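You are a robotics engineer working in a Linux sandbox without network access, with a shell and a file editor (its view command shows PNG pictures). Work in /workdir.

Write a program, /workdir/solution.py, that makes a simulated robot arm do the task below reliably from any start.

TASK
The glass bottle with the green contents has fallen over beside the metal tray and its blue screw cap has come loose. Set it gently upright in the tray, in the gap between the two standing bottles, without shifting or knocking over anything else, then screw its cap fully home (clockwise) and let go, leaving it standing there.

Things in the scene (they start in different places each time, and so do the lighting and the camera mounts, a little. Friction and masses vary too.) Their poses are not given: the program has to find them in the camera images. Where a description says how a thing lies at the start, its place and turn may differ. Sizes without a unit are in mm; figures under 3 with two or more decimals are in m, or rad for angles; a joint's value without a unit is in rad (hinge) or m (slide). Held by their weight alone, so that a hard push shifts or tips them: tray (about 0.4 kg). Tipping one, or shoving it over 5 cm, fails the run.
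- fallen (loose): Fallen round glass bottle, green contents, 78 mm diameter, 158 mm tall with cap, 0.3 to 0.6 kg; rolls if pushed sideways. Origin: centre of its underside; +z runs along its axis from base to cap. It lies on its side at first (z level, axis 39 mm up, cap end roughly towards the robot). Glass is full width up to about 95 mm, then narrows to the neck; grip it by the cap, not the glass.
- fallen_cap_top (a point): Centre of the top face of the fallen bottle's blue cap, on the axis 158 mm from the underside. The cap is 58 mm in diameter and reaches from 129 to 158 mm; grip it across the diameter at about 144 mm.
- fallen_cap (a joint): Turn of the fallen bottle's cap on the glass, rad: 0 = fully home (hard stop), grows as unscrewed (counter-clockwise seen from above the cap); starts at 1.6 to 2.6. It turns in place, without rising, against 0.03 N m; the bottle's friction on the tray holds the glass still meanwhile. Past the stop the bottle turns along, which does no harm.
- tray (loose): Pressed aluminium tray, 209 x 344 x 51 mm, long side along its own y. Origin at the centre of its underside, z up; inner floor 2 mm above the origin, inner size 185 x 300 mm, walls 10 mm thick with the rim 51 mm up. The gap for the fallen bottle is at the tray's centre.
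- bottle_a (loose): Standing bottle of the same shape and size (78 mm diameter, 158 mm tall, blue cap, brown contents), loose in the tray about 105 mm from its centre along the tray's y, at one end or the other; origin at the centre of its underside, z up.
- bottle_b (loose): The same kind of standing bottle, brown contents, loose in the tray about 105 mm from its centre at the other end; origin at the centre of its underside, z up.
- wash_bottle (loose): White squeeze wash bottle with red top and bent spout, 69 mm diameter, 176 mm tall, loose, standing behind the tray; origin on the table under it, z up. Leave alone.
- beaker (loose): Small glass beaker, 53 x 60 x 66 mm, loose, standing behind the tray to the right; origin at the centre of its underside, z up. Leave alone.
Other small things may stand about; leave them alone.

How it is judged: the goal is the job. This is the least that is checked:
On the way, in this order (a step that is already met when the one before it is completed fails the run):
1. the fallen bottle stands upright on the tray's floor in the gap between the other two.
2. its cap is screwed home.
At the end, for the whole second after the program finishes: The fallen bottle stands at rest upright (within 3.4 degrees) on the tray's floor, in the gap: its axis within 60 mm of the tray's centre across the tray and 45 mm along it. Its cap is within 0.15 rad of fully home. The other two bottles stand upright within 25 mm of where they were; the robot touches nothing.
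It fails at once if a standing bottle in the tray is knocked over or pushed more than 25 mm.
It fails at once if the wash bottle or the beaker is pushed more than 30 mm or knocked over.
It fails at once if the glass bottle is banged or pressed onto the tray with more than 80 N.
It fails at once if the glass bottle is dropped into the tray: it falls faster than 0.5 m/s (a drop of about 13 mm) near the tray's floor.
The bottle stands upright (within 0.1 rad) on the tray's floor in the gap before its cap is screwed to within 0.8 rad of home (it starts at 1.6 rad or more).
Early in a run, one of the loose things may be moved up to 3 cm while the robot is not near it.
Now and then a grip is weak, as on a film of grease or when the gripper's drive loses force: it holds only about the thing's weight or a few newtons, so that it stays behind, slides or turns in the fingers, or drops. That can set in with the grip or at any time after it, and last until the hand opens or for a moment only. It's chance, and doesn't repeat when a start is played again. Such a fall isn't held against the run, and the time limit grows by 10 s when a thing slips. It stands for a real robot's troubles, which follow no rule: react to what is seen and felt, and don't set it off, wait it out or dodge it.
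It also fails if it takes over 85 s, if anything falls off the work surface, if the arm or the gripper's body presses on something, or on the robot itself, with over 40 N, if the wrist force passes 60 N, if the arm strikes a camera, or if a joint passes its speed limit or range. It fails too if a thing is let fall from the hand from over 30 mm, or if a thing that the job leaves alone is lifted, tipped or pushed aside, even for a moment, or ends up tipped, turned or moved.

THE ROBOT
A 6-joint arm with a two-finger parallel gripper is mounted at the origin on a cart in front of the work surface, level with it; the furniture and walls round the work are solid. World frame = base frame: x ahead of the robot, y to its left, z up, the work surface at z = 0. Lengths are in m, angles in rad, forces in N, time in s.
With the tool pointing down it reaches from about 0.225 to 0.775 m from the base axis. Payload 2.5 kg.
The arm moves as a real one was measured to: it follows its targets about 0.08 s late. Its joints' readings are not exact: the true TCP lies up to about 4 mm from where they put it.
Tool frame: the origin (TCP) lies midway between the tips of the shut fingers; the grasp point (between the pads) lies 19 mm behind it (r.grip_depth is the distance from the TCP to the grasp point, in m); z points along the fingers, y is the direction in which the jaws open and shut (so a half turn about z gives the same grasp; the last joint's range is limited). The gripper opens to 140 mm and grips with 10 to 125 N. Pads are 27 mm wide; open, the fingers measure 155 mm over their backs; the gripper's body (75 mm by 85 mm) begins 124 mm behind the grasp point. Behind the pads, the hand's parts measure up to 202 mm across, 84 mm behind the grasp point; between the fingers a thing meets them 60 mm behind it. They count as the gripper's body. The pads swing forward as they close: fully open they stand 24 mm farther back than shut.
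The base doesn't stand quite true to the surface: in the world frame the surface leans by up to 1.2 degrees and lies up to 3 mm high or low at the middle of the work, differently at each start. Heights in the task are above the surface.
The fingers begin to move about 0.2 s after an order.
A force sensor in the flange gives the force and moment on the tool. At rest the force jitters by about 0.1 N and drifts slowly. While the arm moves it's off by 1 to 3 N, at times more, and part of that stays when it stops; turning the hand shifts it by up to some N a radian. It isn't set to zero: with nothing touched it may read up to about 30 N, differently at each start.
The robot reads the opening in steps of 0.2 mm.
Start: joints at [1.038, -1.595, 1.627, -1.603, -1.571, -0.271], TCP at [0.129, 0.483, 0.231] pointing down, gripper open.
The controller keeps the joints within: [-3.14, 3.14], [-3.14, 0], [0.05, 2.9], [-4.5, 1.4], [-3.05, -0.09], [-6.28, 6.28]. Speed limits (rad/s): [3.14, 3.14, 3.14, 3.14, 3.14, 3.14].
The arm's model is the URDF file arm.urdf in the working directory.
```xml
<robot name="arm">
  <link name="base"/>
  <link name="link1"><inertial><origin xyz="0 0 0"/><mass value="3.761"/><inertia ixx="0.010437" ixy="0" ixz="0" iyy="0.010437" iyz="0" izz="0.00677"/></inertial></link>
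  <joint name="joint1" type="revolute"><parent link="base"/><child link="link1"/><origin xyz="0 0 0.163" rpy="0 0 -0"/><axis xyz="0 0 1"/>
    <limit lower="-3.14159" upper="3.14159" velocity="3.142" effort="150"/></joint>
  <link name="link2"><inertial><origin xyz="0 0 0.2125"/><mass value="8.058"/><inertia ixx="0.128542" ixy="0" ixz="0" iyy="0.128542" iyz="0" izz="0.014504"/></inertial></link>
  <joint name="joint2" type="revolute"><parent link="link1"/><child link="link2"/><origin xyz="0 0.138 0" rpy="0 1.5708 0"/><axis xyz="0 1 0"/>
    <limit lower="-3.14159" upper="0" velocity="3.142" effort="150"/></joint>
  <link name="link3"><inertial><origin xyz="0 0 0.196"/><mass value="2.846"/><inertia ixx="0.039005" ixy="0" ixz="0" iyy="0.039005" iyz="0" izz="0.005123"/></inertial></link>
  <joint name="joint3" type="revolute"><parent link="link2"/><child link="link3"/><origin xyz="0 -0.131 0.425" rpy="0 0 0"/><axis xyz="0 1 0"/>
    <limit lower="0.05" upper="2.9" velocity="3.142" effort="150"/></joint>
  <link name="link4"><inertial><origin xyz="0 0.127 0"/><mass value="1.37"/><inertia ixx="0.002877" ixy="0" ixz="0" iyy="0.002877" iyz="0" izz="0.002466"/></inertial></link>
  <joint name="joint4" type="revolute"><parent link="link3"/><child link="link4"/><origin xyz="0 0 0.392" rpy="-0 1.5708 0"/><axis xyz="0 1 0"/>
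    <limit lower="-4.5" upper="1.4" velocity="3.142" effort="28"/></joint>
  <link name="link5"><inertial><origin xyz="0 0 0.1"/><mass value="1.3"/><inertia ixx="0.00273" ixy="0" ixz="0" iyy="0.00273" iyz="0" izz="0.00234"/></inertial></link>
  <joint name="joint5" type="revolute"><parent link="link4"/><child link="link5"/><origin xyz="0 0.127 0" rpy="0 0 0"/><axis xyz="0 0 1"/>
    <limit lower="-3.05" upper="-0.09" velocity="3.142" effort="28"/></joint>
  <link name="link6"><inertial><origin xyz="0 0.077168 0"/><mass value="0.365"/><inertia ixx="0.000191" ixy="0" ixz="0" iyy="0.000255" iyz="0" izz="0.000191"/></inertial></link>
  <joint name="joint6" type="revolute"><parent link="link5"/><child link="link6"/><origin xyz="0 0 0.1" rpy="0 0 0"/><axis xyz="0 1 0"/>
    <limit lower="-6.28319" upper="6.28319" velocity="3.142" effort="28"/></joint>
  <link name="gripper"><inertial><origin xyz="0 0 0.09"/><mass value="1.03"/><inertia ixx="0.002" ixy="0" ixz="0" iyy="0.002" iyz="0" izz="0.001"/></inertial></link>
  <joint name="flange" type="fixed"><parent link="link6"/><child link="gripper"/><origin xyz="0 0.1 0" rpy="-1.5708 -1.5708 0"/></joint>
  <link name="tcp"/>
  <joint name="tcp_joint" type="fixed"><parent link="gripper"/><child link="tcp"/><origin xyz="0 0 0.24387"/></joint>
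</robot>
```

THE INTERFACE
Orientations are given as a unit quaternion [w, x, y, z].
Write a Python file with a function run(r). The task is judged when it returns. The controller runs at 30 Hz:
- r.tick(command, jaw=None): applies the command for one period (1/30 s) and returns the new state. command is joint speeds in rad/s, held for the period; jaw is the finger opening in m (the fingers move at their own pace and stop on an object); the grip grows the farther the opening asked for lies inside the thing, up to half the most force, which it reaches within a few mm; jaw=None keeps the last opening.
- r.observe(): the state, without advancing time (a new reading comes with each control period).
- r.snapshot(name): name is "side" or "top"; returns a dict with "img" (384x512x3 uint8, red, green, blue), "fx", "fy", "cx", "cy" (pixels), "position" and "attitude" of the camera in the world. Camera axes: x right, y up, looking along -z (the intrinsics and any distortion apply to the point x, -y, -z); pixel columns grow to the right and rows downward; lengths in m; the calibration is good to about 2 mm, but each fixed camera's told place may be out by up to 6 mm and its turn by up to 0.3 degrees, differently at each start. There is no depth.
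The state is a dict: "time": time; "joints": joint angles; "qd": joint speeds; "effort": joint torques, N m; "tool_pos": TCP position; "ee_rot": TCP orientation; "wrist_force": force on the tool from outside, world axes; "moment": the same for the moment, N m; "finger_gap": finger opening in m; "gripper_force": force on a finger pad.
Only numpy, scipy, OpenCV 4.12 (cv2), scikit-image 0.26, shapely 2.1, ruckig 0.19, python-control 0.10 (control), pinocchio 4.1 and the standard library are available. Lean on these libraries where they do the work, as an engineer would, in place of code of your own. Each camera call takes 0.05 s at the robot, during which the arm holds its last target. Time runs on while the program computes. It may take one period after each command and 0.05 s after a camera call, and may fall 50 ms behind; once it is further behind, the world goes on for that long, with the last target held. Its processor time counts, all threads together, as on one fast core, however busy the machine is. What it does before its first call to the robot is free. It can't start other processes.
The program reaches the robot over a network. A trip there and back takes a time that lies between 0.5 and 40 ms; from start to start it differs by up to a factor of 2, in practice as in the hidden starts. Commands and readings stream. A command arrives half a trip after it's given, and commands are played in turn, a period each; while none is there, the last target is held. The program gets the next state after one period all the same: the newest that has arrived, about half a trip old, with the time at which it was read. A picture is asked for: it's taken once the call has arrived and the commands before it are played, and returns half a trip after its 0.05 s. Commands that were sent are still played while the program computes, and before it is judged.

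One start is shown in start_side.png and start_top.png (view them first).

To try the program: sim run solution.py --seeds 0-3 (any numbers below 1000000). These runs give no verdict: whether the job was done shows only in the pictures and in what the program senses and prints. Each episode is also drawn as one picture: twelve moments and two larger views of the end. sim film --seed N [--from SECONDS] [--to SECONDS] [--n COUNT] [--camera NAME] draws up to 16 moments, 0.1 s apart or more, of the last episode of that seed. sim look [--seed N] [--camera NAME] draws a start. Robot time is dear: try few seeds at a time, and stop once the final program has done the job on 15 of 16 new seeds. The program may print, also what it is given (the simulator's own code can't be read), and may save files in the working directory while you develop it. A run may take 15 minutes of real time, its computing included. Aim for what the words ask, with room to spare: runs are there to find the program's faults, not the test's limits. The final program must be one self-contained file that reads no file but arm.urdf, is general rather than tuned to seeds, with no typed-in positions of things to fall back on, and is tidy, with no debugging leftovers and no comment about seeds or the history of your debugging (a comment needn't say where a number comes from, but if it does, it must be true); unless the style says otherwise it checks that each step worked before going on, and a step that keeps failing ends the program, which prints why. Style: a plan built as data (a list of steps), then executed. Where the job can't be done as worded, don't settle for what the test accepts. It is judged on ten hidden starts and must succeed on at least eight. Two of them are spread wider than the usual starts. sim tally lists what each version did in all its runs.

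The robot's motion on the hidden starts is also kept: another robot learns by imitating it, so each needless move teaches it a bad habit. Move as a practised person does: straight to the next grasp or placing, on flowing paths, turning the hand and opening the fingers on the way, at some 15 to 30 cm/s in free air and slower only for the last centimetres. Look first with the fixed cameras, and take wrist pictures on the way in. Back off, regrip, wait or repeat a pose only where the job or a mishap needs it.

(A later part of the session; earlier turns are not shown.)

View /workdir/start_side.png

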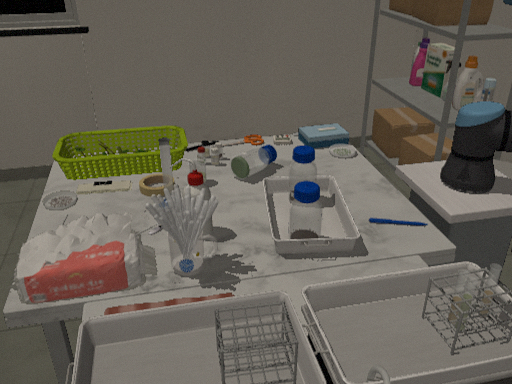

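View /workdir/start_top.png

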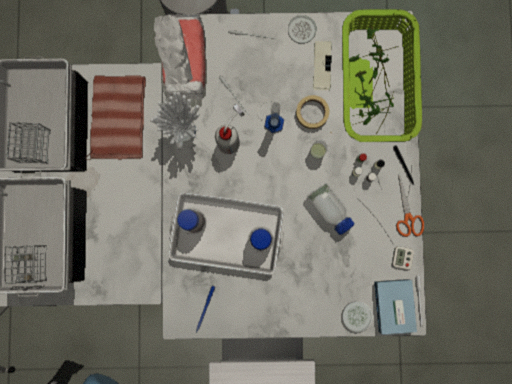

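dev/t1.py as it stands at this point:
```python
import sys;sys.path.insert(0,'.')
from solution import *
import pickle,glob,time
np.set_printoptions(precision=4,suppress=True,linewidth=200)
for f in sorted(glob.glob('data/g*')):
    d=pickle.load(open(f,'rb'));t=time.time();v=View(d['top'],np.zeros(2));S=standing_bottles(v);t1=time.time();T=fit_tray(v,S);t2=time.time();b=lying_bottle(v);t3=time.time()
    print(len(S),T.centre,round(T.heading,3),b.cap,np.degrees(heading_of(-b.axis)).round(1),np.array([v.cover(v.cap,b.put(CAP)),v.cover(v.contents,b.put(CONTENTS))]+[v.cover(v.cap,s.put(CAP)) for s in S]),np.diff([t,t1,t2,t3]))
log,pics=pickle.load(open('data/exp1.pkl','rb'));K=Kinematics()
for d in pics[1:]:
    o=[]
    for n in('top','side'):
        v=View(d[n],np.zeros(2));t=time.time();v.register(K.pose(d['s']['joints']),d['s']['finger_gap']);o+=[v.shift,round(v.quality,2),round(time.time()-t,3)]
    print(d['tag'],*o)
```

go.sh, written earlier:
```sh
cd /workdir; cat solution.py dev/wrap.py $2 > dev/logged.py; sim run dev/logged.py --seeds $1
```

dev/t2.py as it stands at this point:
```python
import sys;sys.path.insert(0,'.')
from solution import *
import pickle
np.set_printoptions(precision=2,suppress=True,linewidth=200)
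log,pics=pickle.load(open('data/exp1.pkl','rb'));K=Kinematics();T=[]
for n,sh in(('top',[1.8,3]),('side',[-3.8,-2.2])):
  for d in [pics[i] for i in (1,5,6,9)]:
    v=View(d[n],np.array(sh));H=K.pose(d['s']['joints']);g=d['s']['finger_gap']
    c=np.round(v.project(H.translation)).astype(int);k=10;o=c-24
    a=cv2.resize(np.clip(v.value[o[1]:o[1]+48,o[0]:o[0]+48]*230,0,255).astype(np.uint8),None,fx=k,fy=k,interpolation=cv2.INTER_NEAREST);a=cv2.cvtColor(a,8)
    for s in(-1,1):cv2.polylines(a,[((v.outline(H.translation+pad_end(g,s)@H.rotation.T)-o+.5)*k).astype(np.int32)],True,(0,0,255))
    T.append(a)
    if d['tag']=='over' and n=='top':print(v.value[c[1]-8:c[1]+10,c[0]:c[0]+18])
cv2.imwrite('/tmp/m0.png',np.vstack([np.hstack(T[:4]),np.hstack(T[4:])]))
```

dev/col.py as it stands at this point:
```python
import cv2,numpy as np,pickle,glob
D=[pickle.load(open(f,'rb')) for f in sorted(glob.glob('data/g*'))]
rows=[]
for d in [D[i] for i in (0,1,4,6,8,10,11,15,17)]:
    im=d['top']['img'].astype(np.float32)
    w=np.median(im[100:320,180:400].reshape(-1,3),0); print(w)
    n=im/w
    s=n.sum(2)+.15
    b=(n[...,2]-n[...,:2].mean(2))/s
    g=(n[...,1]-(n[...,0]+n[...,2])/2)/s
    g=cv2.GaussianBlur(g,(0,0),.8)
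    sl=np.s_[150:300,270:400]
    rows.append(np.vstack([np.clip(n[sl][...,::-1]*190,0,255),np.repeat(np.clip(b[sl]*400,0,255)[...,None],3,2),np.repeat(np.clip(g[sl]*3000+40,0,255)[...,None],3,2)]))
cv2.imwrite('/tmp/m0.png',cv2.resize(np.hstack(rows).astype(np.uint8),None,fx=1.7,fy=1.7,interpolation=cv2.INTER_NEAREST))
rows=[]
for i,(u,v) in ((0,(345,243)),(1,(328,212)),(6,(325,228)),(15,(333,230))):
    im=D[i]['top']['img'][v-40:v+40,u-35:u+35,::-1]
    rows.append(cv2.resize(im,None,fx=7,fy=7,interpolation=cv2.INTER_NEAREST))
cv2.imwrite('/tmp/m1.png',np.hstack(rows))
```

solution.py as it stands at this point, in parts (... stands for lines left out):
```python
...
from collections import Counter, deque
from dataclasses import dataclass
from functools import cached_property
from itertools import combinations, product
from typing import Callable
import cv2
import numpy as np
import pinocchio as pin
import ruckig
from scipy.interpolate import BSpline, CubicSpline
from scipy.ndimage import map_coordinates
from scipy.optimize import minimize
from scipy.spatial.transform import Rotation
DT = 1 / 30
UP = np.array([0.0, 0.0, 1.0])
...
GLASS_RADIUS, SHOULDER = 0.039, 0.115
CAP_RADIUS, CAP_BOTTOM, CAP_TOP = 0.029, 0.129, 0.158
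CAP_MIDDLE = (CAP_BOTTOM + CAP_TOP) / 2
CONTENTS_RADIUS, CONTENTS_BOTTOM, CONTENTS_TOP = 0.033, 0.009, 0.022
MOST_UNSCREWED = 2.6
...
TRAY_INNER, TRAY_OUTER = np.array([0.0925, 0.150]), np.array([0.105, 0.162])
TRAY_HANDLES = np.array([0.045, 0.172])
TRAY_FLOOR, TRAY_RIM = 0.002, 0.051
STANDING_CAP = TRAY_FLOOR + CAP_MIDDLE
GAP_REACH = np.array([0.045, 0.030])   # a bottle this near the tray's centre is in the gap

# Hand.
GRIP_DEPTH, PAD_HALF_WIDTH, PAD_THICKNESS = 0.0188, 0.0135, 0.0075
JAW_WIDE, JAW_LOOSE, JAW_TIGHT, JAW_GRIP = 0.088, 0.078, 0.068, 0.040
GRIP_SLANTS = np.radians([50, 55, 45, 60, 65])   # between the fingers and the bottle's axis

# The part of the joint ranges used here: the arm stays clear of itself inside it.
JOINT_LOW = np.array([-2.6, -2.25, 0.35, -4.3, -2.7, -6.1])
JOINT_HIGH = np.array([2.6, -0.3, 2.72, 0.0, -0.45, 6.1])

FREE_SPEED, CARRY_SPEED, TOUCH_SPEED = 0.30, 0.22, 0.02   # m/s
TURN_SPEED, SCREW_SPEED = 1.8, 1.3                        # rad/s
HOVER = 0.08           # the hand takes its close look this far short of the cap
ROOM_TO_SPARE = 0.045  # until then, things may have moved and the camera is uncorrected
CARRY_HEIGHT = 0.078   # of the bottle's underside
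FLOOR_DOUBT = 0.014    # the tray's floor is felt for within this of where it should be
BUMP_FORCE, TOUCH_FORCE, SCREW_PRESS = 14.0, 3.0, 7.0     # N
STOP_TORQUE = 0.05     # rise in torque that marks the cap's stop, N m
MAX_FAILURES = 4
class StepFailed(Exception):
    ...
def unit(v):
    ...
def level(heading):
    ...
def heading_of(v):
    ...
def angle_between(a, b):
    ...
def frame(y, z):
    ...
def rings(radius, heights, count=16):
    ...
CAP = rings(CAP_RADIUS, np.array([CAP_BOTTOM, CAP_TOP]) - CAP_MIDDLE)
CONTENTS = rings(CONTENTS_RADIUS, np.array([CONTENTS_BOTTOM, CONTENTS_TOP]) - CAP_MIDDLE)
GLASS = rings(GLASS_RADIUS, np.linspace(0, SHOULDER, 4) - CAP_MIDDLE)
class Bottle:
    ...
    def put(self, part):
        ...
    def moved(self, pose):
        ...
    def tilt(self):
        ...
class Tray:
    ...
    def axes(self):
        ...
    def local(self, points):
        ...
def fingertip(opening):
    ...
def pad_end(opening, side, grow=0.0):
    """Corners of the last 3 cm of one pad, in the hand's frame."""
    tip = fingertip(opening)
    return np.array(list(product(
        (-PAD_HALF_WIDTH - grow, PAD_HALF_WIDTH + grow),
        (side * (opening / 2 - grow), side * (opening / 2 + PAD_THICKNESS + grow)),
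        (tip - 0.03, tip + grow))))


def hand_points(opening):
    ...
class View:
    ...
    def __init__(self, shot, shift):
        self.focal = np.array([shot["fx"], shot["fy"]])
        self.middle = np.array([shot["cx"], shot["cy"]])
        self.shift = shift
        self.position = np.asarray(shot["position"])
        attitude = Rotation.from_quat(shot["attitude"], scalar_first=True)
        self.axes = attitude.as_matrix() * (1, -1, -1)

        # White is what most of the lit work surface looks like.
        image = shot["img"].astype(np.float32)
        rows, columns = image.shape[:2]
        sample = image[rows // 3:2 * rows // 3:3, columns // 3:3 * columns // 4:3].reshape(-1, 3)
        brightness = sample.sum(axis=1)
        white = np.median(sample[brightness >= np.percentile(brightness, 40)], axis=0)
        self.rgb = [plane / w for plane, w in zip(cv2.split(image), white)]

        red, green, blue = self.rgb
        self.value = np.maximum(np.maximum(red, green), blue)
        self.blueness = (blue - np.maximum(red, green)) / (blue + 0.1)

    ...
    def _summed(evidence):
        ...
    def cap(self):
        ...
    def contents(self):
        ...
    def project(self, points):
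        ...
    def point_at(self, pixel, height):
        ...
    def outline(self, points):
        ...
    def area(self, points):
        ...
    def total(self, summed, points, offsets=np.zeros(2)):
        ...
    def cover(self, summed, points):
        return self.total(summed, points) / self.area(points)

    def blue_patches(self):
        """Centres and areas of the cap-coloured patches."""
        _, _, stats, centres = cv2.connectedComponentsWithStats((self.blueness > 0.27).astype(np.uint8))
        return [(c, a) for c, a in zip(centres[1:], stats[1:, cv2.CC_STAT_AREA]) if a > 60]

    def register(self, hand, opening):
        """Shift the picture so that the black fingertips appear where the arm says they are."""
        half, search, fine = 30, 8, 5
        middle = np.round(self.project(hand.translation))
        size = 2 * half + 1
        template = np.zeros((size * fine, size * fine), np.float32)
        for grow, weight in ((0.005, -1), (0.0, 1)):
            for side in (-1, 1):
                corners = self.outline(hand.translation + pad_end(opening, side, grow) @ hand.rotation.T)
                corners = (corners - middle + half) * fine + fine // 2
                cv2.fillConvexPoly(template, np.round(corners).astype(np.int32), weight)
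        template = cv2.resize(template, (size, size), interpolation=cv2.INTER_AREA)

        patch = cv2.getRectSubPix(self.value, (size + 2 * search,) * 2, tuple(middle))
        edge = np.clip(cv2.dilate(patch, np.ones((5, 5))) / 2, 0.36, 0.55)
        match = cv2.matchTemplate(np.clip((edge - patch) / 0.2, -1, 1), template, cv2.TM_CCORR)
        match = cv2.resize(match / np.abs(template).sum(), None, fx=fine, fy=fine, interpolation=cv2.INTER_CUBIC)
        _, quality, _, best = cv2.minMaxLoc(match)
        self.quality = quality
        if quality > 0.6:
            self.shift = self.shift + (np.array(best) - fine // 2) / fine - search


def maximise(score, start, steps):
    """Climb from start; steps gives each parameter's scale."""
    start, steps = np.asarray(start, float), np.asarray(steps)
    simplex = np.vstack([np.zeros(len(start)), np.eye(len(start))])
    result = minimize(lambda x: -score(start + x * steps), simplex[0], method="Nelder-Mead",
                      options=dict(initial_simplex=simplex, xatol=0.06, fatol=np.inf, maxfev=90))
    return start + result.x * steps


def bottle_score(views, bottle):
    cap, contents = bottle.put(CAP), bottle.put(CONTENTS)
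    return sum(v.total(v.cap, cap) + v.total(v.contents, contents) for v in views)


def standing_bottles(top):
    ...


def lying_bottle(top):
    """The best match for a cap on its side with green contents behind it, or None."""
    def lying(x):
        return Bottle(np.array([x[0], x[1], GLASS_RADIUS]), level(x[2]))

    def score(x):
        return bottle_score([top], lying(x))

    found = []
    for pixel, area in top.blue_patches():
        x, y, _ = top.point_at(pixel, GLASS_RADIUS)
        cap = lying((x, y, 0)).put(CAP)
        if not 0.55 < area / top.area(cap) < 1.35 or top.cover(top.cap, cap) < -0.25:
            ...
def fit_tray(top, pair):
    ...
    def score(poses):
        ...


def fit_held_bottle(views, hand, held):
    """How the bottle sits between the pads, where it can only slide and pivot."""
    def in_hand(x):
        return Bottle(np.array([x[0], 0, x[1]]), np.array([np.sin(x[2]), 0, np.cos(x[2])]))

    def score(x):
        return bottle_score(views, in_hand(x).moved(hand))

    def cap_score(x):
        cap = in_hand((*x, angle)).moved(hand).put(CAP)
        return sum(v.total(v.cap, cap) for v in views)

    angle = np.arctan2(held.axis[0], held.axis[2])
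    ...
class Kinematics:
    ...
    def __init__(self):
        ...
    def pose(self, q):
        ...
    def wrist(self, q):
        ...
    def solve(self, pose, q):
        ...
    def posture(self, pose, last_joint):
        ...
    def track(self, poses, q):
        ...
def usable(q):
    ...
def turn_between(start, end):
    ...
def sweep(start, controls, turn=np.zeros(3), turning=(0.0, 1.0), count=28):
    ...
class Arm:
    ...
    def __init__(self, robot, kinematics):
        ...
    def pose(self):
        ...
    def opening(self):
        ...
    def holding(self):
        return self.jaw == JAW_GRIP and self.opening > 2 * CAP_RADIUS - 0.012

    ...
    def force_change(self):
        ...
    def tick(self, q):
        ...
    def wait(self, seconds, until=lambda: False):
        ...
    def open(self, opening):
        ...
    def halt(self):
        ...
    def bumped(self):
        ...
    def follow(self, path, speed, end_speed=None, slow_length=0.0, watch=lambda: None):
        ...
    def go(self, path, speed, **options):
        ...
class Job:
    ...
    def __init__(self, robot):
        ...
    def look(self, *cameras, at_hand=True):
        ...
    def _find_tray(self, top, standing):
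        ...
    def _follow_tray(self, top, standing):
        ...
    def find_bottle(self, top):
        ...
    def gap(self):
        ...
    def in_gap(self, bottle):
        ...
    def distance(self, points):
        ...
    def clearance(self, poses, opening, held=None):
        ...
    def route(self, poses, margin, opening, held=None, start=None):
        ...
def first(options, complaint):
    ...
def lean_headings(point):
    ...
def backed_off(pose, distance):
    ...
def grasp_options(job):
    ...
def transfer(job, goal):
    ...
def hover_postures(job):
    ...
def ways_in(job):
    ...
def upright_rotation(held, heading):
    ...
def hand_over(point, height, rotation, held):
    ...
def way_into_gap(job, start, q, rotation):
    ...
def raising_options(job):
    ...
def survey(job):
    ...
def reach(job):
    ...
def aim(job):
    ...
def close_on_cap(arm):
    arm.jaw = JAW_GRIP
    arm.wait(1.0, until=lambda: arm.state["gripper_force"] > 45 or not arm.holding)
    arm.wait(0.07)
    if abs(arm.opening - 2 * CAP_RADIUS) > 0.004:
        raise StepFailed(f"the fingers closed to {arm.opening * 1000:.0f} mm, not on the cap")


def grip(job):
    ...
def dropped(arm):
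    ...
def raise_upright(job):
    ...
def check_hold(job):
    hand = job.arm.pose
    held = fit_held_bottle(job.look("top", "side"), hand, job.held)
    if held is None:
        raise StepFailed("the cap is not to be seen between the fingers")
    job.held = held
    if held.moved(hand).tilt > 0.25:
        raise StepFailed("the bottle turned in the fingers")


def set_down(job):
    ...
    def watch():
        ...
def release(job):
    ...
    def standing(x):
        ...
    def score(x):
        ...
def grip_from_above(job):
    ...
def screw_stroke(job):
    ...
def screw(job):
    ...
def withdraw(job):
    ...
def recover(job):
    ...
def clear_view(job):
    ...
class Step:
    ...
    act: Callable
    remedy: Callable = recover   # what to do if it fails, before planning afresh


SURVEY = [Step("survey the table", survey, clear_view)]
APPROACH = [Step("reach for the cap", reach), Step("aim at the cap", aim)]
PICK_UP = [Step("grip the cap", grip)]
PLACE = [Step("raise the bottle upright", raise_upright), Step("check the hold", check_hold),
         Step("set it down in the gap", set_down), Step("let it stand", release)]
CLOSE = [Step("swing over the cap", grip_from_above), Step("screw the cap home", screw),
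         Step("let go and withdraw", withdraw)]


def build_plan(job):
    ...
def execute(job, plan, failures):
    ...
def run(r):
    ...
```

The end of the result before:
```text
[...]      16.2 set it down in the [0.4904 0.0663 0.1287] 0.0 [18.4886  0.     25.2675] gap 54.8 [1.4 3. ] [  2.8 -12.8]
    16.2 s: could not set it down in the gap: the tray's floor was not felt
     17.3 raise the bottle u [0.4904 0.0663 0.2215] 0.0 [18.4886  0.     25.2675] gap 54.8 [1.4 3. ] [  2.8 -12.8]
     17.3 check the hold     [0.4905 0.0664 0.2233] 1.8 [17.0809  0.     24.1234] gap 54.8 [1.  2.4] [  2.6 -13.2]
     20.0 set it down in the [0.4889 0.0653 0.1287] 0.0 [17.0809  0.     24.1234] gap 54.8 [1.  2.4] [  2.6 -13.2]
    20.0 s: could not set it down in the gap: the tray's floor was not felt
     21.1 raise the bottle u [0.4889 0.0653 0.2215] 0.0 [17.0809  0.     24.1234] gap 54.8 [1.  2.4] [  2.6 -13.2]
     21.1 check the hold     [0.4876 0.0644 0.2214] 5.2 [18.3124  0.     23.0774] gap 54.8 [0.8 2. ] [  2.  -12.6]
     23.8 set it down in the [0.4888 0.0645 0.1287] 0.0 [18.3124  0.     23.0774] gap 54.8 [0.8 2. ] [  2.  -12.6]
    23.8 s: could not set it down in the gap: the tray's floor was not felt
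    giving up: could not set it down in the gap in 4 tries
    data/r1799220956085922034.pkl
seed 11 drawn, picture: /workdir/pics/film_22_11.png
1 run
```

```bash
cd /workdir; cat > dev/view.py <<'E'
import sys;sys.path.insert(0,'.')
from solution import *
import pickle,glob
files=sorted(glob.glob('data/r*'));K=Kinematics();rows=[]
for idx in sys.argv[1:]:
  log,pics,notes=pickle.load(open(files[int(idx)],'rb'));T=[]
  for i,d in enumerate(pics):
    if i==0 and len(pics)>6:continue
    n=next((n for n in notes if n['npic']>i),notes[-1])
    v=View(d,n['shifts'][d['name']]);H=K.pose(d['s']['joints']);g=d['s']['finger_gap']
    if not n['b']:continue
    b=Bottle(*n['b']);c=np.round(v.project(b.cap-.05*b.axis)).astype(int);k=3;o=np.clip(c-50,0,[412,284])
    a=cv2.resize(np.clip(d['img'][o[1]:o[1]+100,o[0]:o[0]+100,::-1]*1.4,0,255).astype(np.uint8),None,fx=k,fy=k,interpolation=cv2.INTER_CUBIC)
    for P in [H.translation+pad_end(g,s)@H.rotation.T for s in(-1,1)]+[b.put(CAP),b.put(CONTENTS)]:cv2.polylines(a,[((v.outline(P)-o+.5)*k).astype(np.int32)],True,(0,0,255))
    cv2.putText(a,f"{idx} {d['s']['time']:.1f} {d['tag']}",(3,14),0,.45,(0,255,255),1);T.append(a)
  T+=[T[0]*0]*(-len(T)%6)
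  rows+=[np.hstack(T[i:i+6]) for i in range(0,len(T),6)]
cv2.imwrite('/tmp/m0.png',np.vstack(rows))
E
python dev/view.py -1
```

View /tmp/m0.png

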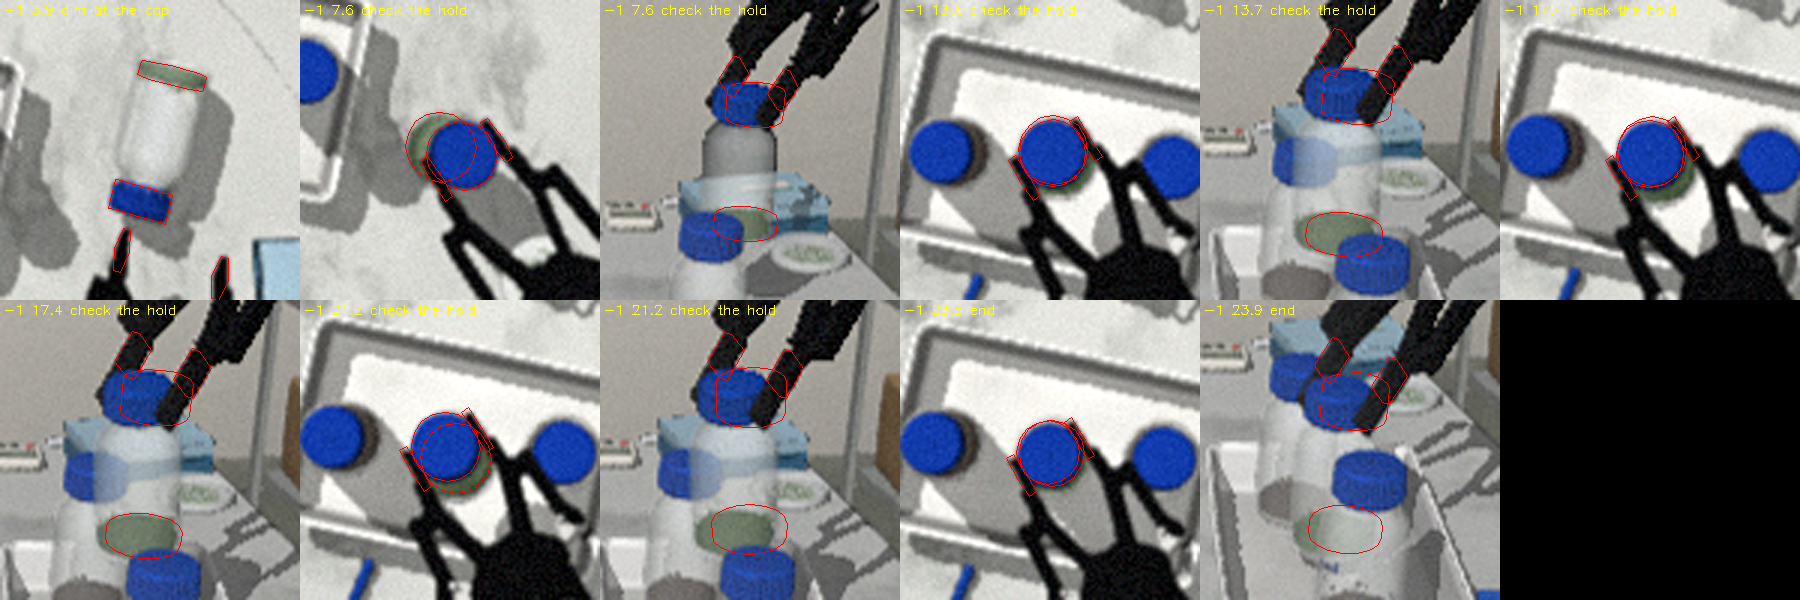

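```bash
cd /workdir; python - <<'E'
s=open('solution.py').read()
def rep(a,b):
    global s
    assert a in s,a
    s=s.replace(a,b)
a=s.index('    def register(self');b=s.index('def maximise')
s=s[:a]+'''    def register(self, hand, opening):
        """Shift the picture so that the black fingertips appear where the arm says they are."""
        half, search, fine = 30, 7, 5
        size = 2 * half + 1
        middle = np.round(self.project(hand.translation))

        def mask(grow):
            drawn = np.zeros((size * fine, size * fine), np.float32)
            for side in (-1, 1):
                corners = self.outline(hand.translation + pad_end(opening, side, grow) @ hand.rotation.T)
                corners = (corners - middle + half) * fine + fine // 2
                cv2.fillConvexPoly(drawn, np.round(corners).astype(np.int32), 1)
            return cv2.resize(drawn, (size, size), interpolation=cv2.INTER_AREA)

        pads = mask(0.0)
        border = mask(0.005) - pads
        value, blueness = (cv2.getRectSubPix(plane, (size + 2 * search,) * 2, tuple(middle - self.shift.round()))
                           for plane in (self.value, self.blueness))
        edge = np.clip(cv2.dilate(value, np.ones((5, 5))) / 2, 0.36, 0.55)
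        dark = np.clip((edge - value) / 0.2, -1, 1)
        dark_or_hidden = np.where(blueness > 0.2, np.maximum(dark, 0.5), dark)   # a cap may hide a pad
        match = (cv2.matchTemplate(dark_or_hidden, pads, cv2.TM_CCORR)
                 - cv2.matchTemplate(dark, border, cv2.TM_CCORR)) / (pads + border).sum()
        match = cv2.resize(match, None, fx=fine, fy=fine, interpolation=cv2.INTER_CUBIC)
        _, quality, _, best = cv2.minMaxLoc(match)
        best = (np.array(best) - fine // 2) / fine - search
        self.quality = quality
        self.registered = quality > 0.6 and np.abs(best).max() < search - 0.5
        if self.registered:
            self.shift = self.shift - self.shift.round() + best


'''+s[b:]
rep("(tip - 0.03, tip + grow)","(tip - 0.03, tip + 2 * grow)")
rep("        self.shift = shift\n","        self.shift, self.registered = shift, False\n")
open('solution.py','w').write(s)
E
cat > dev/t5.py <<'E'
import sys;sys.path.insert(0,'.')
from solution import *
import pickle,glob,time
np.set_printoptions(precision=1,suppress=True,linewidth=200)
files=sorted(glob.glob('data/r*'));K=Kinematics()
for idx in sys.argv[1:]:
  log,pics,notes=pickle.load(open(files[int(idx)],'rb'));V=[]
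  for d in pics[1:]:
    v=View(d,np.zeros(2));H=K.pose(d['s']['joints']);v.register(H,d['s']['finger_gap']);V.append(v)
    print(idx,d['tag'],d['name'],v.shift,round(v.quality,2))
    if d['tag']=='check the hold' and d['name']=='side':
        t=time.time();b=fit_held_bottle(V[-2:],H,Bottle(np.zeros(3),H.rotation.T@UP));print('     ',b.cap*1000,H.rotation@b.cap*1000,np.degrees(b.moved(H).tilt).round(1),round(time.time()-t,3))
E
OMP_NUM_THREADS=1 python dev/t5.py -1;  OMP_NUM_THREADS=1 python dev/t1.py | tail -13
```

```text
-1 aim at the cap top [1.4 3.8] 0.67
-1 check the hold top [1.6 3.6] 0.65
-1 check the hold side [-3.6 -1.4] 0.75
      [-3.7  0.   4.1] [4.6 3.  0.2] 0.1 0.06
-1 check the hold top [1.2 2.6] 0.63
-1 check the hold side [-4.4 -1.8] 0.78
      [-2.8  0.   2.3] [3.  1.9 0.5] 2.4 0.058
-1 check the hold top [0. 0.] 0.6
-1 check the hold side [-4.4 -1.8] 0.78
      [ 3.1  0.  -1.7] [-2.8 -1.8 -1. ] 4.3 0.065
-1 check the hold top [0. 0.] 0.59
-1 check the hold side [-4.4 -1.8] 0.77
      [ 3.8  0.  -1.5] [-3.2 -2.  -1.6] 6.1 0.054
-1 end top [1.4 2.6] 0.64
-1 end side [-4.6 -1.8] 0.79
hover [1.4 3.8] 0.67 0.014 [-3.4 -1.4] 0.75 0.02
at [1.8 3.6] 0.65 0.014 [-2.2 -2.4] 0.71 0.016
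closed [1.8 2.8] 0.62 0.013 [-1.6 -2.8] 0.71 0.014
lifted [1.6 3.6] 0.68 0.014 [-3.4 -1.4] 0.7 0.017
rolled [1.6 3.6] 0.66 0.012 [-3.4 -1.4] 0.77 0.01
over [1.6 3.4] 0.69 0.01 [-4.4 -1.8] 0.81 0.01
above [1.4 2.6] 0.67 0.01 [-4.4 -1.6] 0.78 0.011
touched [1.4 2.6] 0.66 0.01 [0. 0.] 0.75 0.011
opened [1.4 2.4] 0.63 0.009 [-4.2 -1.6] 0.75 0.01
vertical [0. 0.] 0.33 0.01 [-4.6 -1.8] 0.72 0.01
closed2 [0. 0.] 0.4 0.009 [-4.4 -2. ] 0.72 0.011
screwed [0. 0.] 0.37 0.01 [0. 0.] 0.71 0.01
end [0. 0.] 0.34 0.009 [-4.6 -1.8] 0.77 0.01
```

```bash
cd /workdir; python - <<'E'
s=open('solution.py').read()
def rep(a,b):
    global s
    assert a in s,a
    s=s.replace(a,b)
rep("quality > 0.6 and","quality > 0.52 and")
rep('''    def score(x):
        return bottle_score(views, in_hand(x).moved(hand))
''','''    def slide_cost(x):
        return np.sum(((x[:2] - held.cap[[0, 2]]) / 0.005)**2)

    def score(x):
        return bottle_score(views, in_hand(x).moved(hand)) - slide_cost(x)
''')
rep("return sum(v.total(v.cap, cap) for v in views)\n","return sum(v.total(v.cap, cap) for v in views) - slide_cost(x)\n")
rep('''    held = fit_held_bottle(job.look("top", "side"), hand, job.held)
''','''    top, side = job.look("top", "side")
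    held = fit_held_bottle([top, side] if side.registered else [top], hand, job.held)
''')
rep("if abs(arm.opening - 2 * CAP_RADIUS) > 0.004:","if abs(arm.opening - GAP_ON_CAP) > 0.004:")
rep("self.opening > 2 * CAP_RADIUS - 0.012","self.opening > GAP_ON_CAP - 0.009")
rep("GRIP_SLANTS =","GAP_ON_CAP = 0.056     # the opening with the pads pressed on the cap\nGRIP_SLANTS =")
open('solution.py','w').write(s)
E
bash dev/go.sh 9-11
cat > dev/plot.py <<'E'
import sys,pickle,glob,numpy as np
import matplotlib;matplotlib.use('Agg');import matplotlib.pyplot as plt
files=sorted(glob.glob('data/r*'));I=sys.argv[2:];t0=float(sys.argv[1])
fig,ax=plt.subplots(5,len(I),figsize=(20,14),squeeze=False)
for k,i in enumerate(I):
    log,pics,notes=pickle.load(open(files[int(i)],'rb'));L=[s for s in log if s['time']>t0];g=lambda n:np.array([s[n] for s in L]);t=g('time')
    ax[0,k].plot(t,g('wrist_force')-g('wrist_force')[0]);ax[1,k].plot(t,g('moment')[:,2]);ax[1,k].set_title('Mz')
    ax[2,k].plot(t,g('finger_gap')*1000,t,g('gripper_force'));ax[3,k].plot(t,g('tool_pos')[:,2],t[1:],np.linalg.norm(np.diff(g('tool_pos'),axis=0),axis=1)/np.diff(t));ax[4,k].plot(t,g('qd'))
    for a in ax[:,k]:
        a.grid()
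        for n in notes:
            x=log[max(n['n']-1,0)]['time']
            if x>t0:a.axvline(x,c='k',lw=.5)
plt.tight_layout();plt.savefig('/tmp/m1.png',dpi=90)
E
python dev/view.py -3 -2 -1; python dev/plot.py 0 -3 -2 -1
```

View /tmp/m0.png

View /tmp/m1.png

```text
seed 9: ran (20.84 s, 0.2 s of it while the program computed)
  peaks (forces smoothed over 0.04 s; joint_speed as a share of its limit): {'wrist_N': 8.46, 'joint_speed': 0.54}
  printed:
      0.0 survey the table   [ 0.4044 -0.2079  0.039 ] 90.0 None gap 139.9 [0. 0.] [0. 0.]
      3.5 reach for the cap  [ 0.4044 -0.2079  0.039 ] 90.0 None gap 88.0 [0. 0.] [0. 0.]
      3.5 aim at the cap     [ 0.4168 -0.204   0.039 ] 90.0 None gap 88.0 [-0.2 -1.6] [0. 0.]
      5.2 grip the cap       [ 0.4168 -0.204   0.039 ] 90.0 [0. 0. 0.] gap 55.4 [-0.2 -1.6] [0. 0.]
      7.1 raise the bottle u [ 0.4331 -0.1568  0.2215] 0.0 [0. 0. 0.] gap 55.2 [-0.2 -1.6] [0. 0.]
      7.1 check the hold     [ 0.4242 -0.1607  0.221 ] 2.5 [ 5.9966  0.     -7.7306] gap 55.2 [-1.8 -5.2] [-2.2  2.6]
     10.2 set it down in the [ 0.624  -0.0177  0.1418] 0.0 [ 5.9966  0.     -7.7306] gap 55.2 [-1.8 -5.2] [-2.2  2.6]
     10.6 let it stand       [ 0.631  -0.0178  0.1403] 0.0 None gap 78.0 [ 0.6 -2.6] [-2.2  2.6]
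     10.6 swing over the cap [ 0.631  -0.0178  0.1403] 0.0 None gap 78.0 [ 0.6 -2.6] [-2.2  2.6]
    10.6 s: could not swing over the cap: no way over the cap
     12.3 survey the table   [ 0.6311 -0.0176  0.1455] 0.0 None gap 88.0 [ 0.6 -2.6] [-2.2  2.6]
     13.2 reach for the cap  [ 0.6311 -0.0176  0.1455] 0.0 None gap 88.0 [ 0.6 -2.6] [-2.2  2.6]
     13.2 aim at the cap     [ 0.6305 -0.0188  0.1455] 0.0 None gap 88.0 [ 0.2 -2.8] [-2.2  2.6]
     14.7 swing over the cap [ 0.6305 -0.0188  0.1455] 0.0 None gap 88.0 [ 0.2 -2.8] [-2.2  2.6]
     18.2 screw the cap home [ 0.6305 -0.0188  0.1455] 0.0 None gap 54.9 [ 0.2 -2.8] [-2.2  2.6]
     19.4 let go and withdra [ 0.6305 -0.0188  0.1455] 0.0 None gap 78.0 [ 0.2 -2.8] [-2.2  2.6]
    19.4 s: the bottle stands in the gap with its cap home
    data/r1799221097437097456.pkl
seed 10: ran (19.02 s, 0.06 s of it while the program computed)
  peaks (forces smoothed over 0.04 s; joint_speed as a share of its limit): {'wrist_N': 12.59, 'joint_speed': 0.54}
  printed:
      0.0 survey the table   [ 0.4201 -0.2513  0.039 ] 90.0 None gap 139.9 [0. 0.] [0. 0.]
      4.0 reach for the cap  [ 0.4201 -0.2513  0.039 ] 90.0 None gap 88.0 [0. 0.] [0. 0.]
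      4.0 aim at the cap     [ 0.429  -0.2723  0.039 ] 90.0 None gap 88.0 [-0.6  0.4] [0. 0.]
      5.7 grip the cap       [ 0.429  -0.2723  0.039 ] 90.0 [-0. -0.  0.] gap 55.2 [-0.6  0.4] [0. 0.]
      7.6 raise the bottle u [ 0.4253 -0.2224  0.2215] 0.0 [-0. -0.  0.] gap 55.2 [-0.6  0.4] [0. 0.]
      7.6 check the hold     [ 0.4255 -0.2223  0.2214] 1.4 [-0.035   0.      0.2567] gap 55.2 [-0.2  0.8] [0.  0.6]
     11.1 set it down in the [0.5568 0.117  0.1452] 0.0 [-0.035   0.      0.2567] gap 55.2 [-0.2  0.8] [0.  0.6]
     11.5 let it stand       [0.5558 0.1147 0.1439] 0.0 None gap 78.0 [-0.4 -0.6] [0.  0.6]
     12.7 swing over the cap [0.5558 0.1147 0.1439] 0.0 None gap 78.0 [-0.4 -0.6] [0.  0.6]
     16.4 screw the cap home [0.5558 0.1147 0.1439] 0.0 None gap 55.2 [-0.4 -0.6] [0.  0.6]
     17.6 let go and withdra [0.5558 0.1147 0.1439] 0.0 None gap 78.0 [-0.4 -0.6] [0.  0.6]
    17.6 s: the bottle stands in the gap with its cap home
    data/r1799221085551068050.pkl
seed 11: ran (19.57 s, 0.08 s of it while the program computed)
  peaks (forces smoothed over 0.04 s; joint_speed as a share of its limit): {'wrist_N': 10.82, 'joint_speed': 0.53}
  printed:
      0.0 survey the table   [ 0.4225 -0.2573  0.039 ] 90.0 None gap 139.9 [0. 0.] [0. 0.]
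      3.9 reach for the cap  [ 0.4225 -0.2573  0.039 ] 90.0 None gap 88.0 [0. 0.] [0. 0.]
      3.9 aim at the cap     [ 0.426  -0.2251  0.039 ] 90.0 None gap 88.0 [1.4 3.8] [0. 0.]
      5.5 grip the cap       [ 0.426  -0.2251  0.039 ] 90.0 [-0.      0.      0.0001] gap 54.8 [1.4 3.8] [0. 0.]
      7.5 raise the bottle u [ 0.4128 -0.1768  0.2215] 0.0 [-0.      0.      0.0001] gap 54.8 [1.4 3.8] [0. 0.]
      7.5 check the hold     [ 0.4169 -0.1742  0.2214] 0.1 [-3.068   0.      3.7706] gap 54.8 [1.4 3.4] [-3.6 -1.4]
     11.7 set it down in the [0.495  0.0658 0.1375] 0.0 [-3.068   0.      3.7706] gap 54.8 [1.4 3.4] [-3.6 -1.4]
     12.1 let it stand       [0.4904 0.0649 0.1359] 0.0 None gap 78.0 [1.  1.8] [-3.6 -1.4]
     13.2 swing over the cap [0.4904 0.0649 0.1359] 0.0 None gap 78.0 [1.  1.8] [-3.6 -1.4]
     16.9 screw the cap home [0.4904 0.0649 0.1359] 0.0 None gap 55.2 [1.  1.8] [-3.6 -1.4]
     18.2 let go and withdra [0.4904 0.0649 0.1359] 0.0 None gap 78.0 [1.  1.8] [-3.6 -1.4]
    18.2 s: the bottle stands in the gap with its cap home
    data/r1799221083747233860.pkl
seed 9 drawn, picture: /workdir/pics/film_25_9.png
seed 10 drawn, picture: /workdir/pics/film_25_10.png
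seed 11 drawn, picture: /workdir/pics/film_25_11.png
3 run
```

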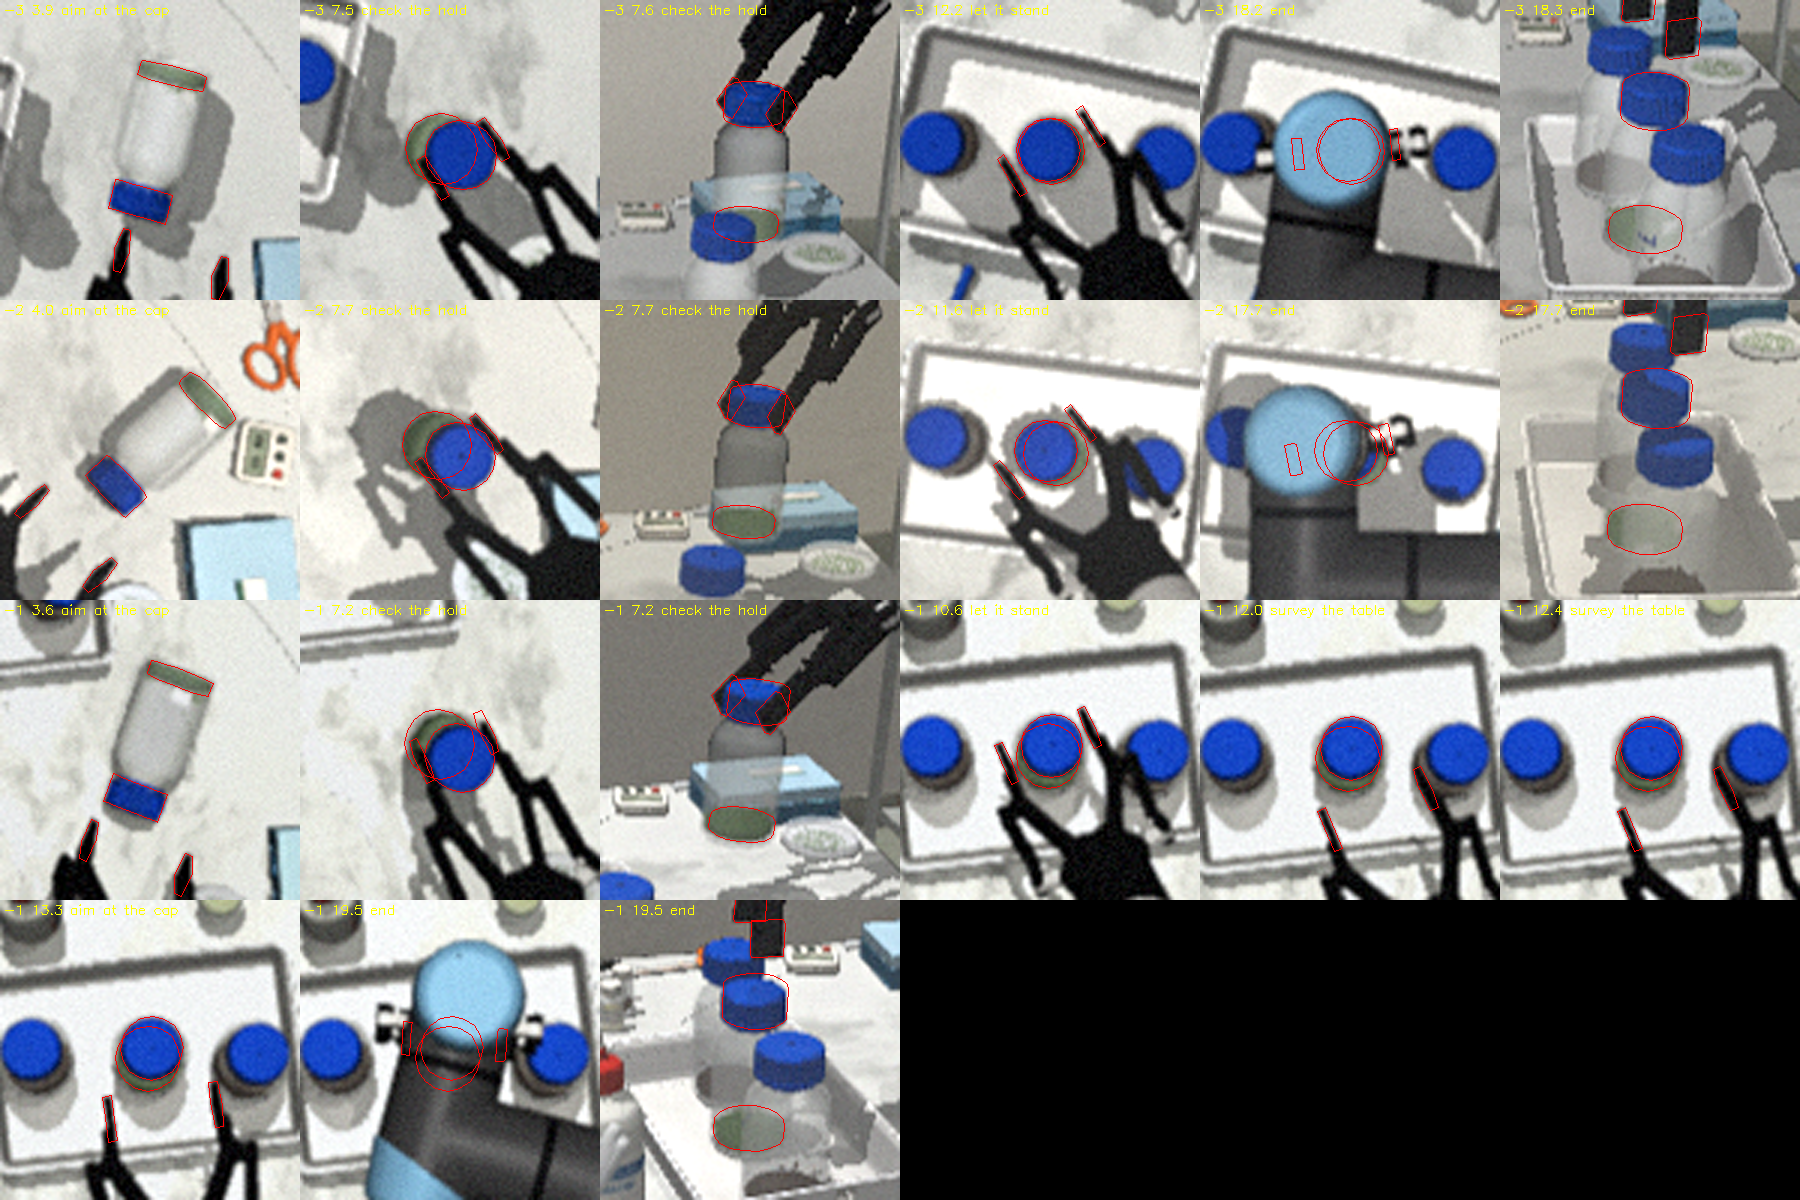

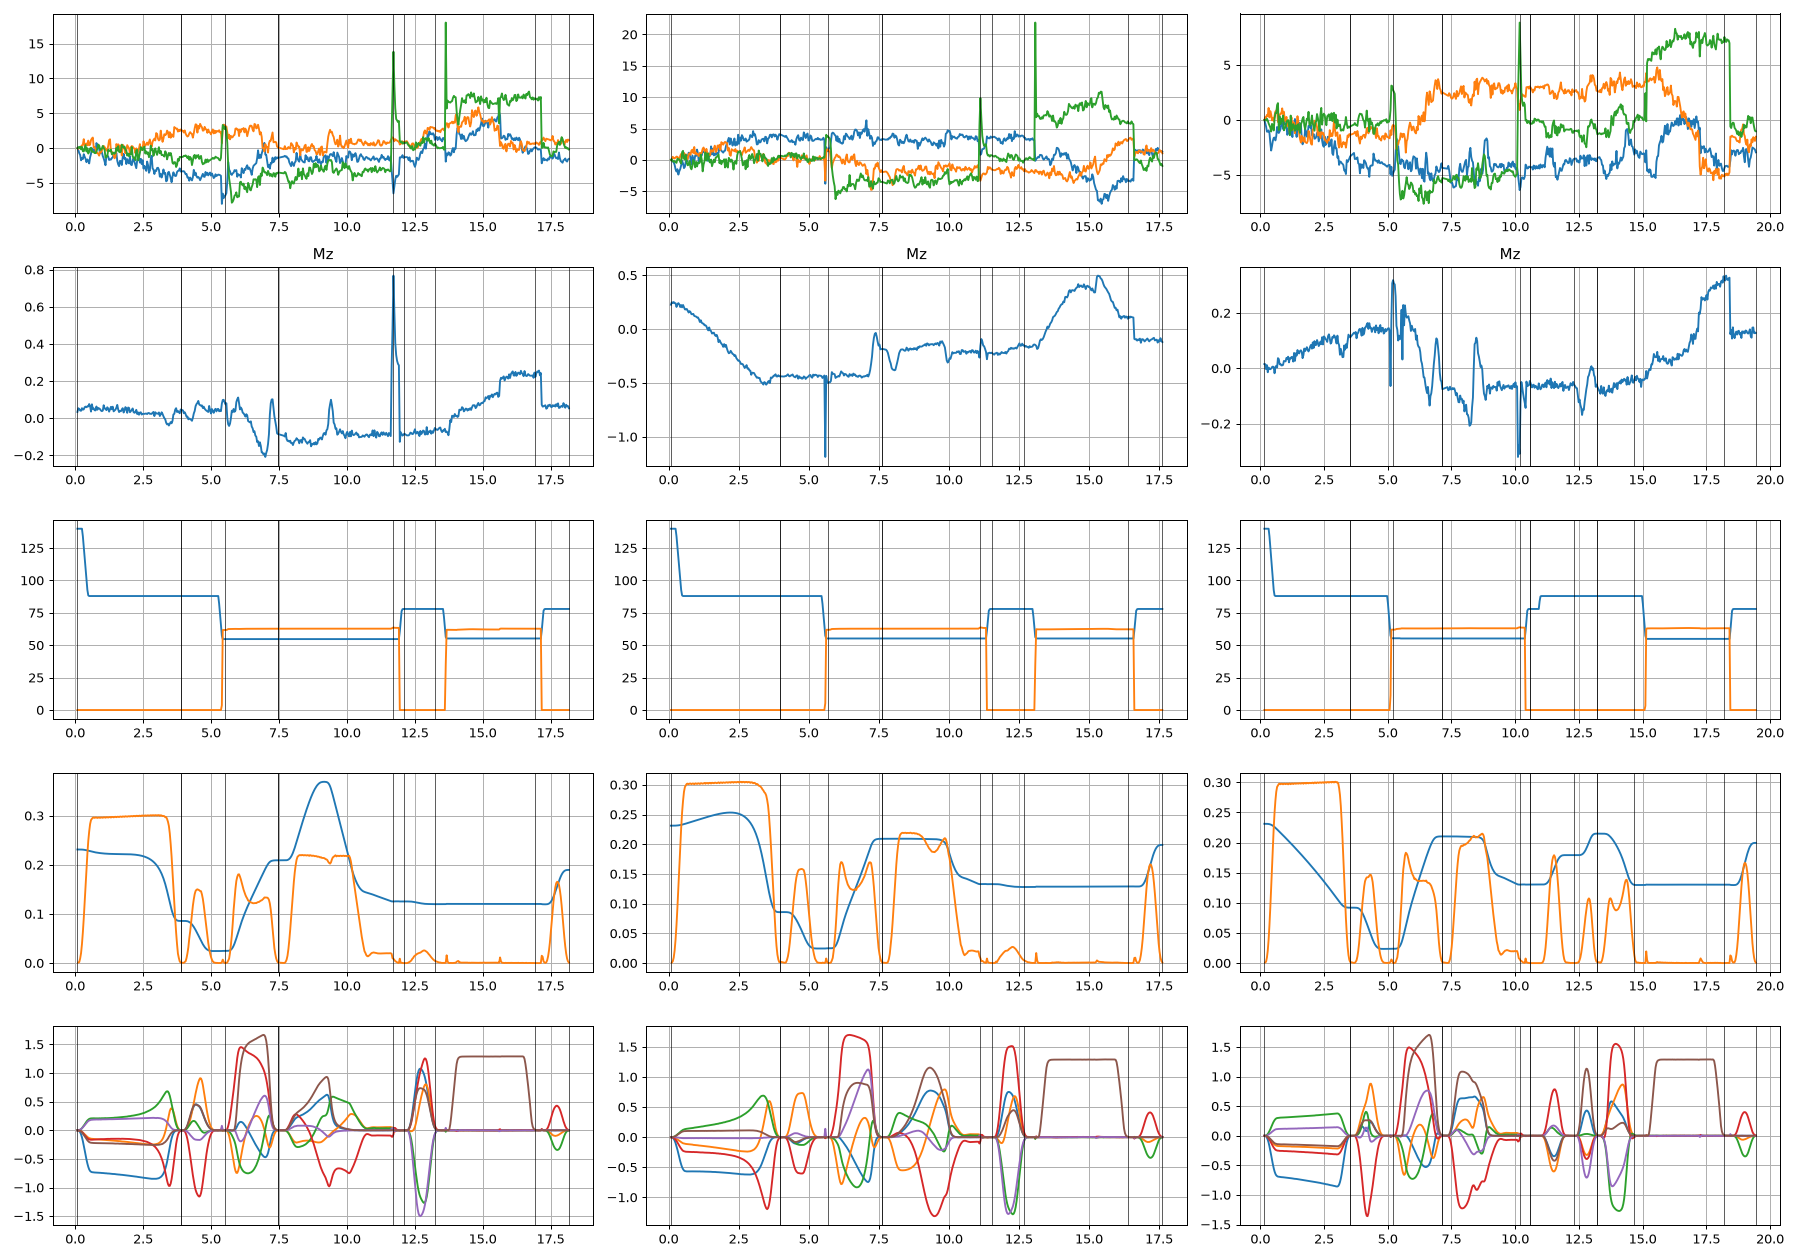

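```bash
cd /workdir; cat > dev/t6.py <<'E'
import sys;sys.path.insert(0,'.')
from solution import *
import pickle,glob,time
np.set_printoptions(precision=2,suppress=True,linewidth=200)
files=sorted(glob.glob('data/r*'));K=Kinematics()
log,pics,notes=pickle.load(open(files[-1],'rb'));T=[]
for d in [pics[1],pics[2],pics[4]]:
    v=View(d,np.zeros(2));H=K.pose(d['s']['joints']);g=d['s']['finger_gap'];v.register(H,g);print(v.shift,v.quality)
    c=np.round(v.project(H.translation)).astype(int);k=12;o=c-24
    a=cv2.resize(np.clip(v.value[o[1]:o[1]+48,o[0]:o[0]+48]*230,0,255).astype(np.uint8),None,fx=k,fy=k,interpolation=cv2.INTER_NEAREST);a=cv2.cvtColor(a,8)
    for s in(-1,1):cv2.polylines(a,[((v.outline(H.translation+pad_end(g,s)@H.rotation.T)-o+.5)*k).astype(np.int32)],True,(0,0,255))
    T.append(a)
cv2.imwrite('/tmp/m0.png',np.hstack(T))
class Fake:
    def __init__(s,d):s.d=d
    def observe(s):return s.d['s']
    def snapshot(s,n):return s.d
j=Job(Fake(pics[0]));survey(j);j.arm.robot.d=pics[4];j.arm.target=pics[4]['s']['joints'];j.arm.state=pics[4]['s'];j.look('top');print([n.cap for n in j.neighbours])
j.bottle=Bottle(*[n for n in notes if n['name']=='let it stand'][0]['b'])
o=j.route
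def route(poses,m,op,*a):
    print(j.clearance(poses,op)*100, j.kinematics.track(poses,j.arm.target));raise SystemExit
j.route=route;grip_from_above(j)
E
python dev/t6.py
```

View /tmp/m0.png

```text
[-0.2 -1.6] 0.6342635154724121
[-1.6 -5.4] 0.557431161403656
[ 0.6 -2.6] 0.6377090811729431
[array([0.63, 0.1 , 0.15]), array([ 0.63, -0.12,  0.15])]
[0.1  0.07 0.07 0.33 0.52 0.71 0.99 1.29 1.49 1.71 1.93 2.11 2.09 2.09 2.1  2.1 ] [[-0.62 -1.44  2.31 -3.03 -0.82  2.34]
 [-0.61 -1.44  2.3  -3.01 -0.83  2.34]
 [-0.6  -1.46  2.28 -2.95 -0.86  2.34]
 [-0.58 -1.48  2.25 -2.87 -0.91  2.33]
 [-0.55 -1.49  2.2  -2.77 -0.97  2.33]
 [-0.52 -1.5   2.14 -2.66 -1.04  2.33]
 [-0.48 -1.49  2.07 -2.55 -1.12  2.34]
 [-0.44 -1.48  1.99 -2.43 -1.2   2.35]
 [-0.4  -1.45  1.91 -2.32 -1.28  2.37]
 [-0.36 -1.42  1.82 -2.21 -1.35  2.39]
 [-0.33 -1.38  1.74 -2.11 -1.41  2.41]
 [-0.3  -1.34  1.66 -2.02 -1.47  2.44]
 [-0.27 -1.3   1.59 -1.94 -1.51  2.45]
 [-0.26 -1.27  1.54 -1.88 -1.54  2.47]
 [-0.25 -1.25  1.51 -1.84 -1.56  2.48]
 [-0.24 -1.24  1.49 -1.82 -1.57  2.48]]
```

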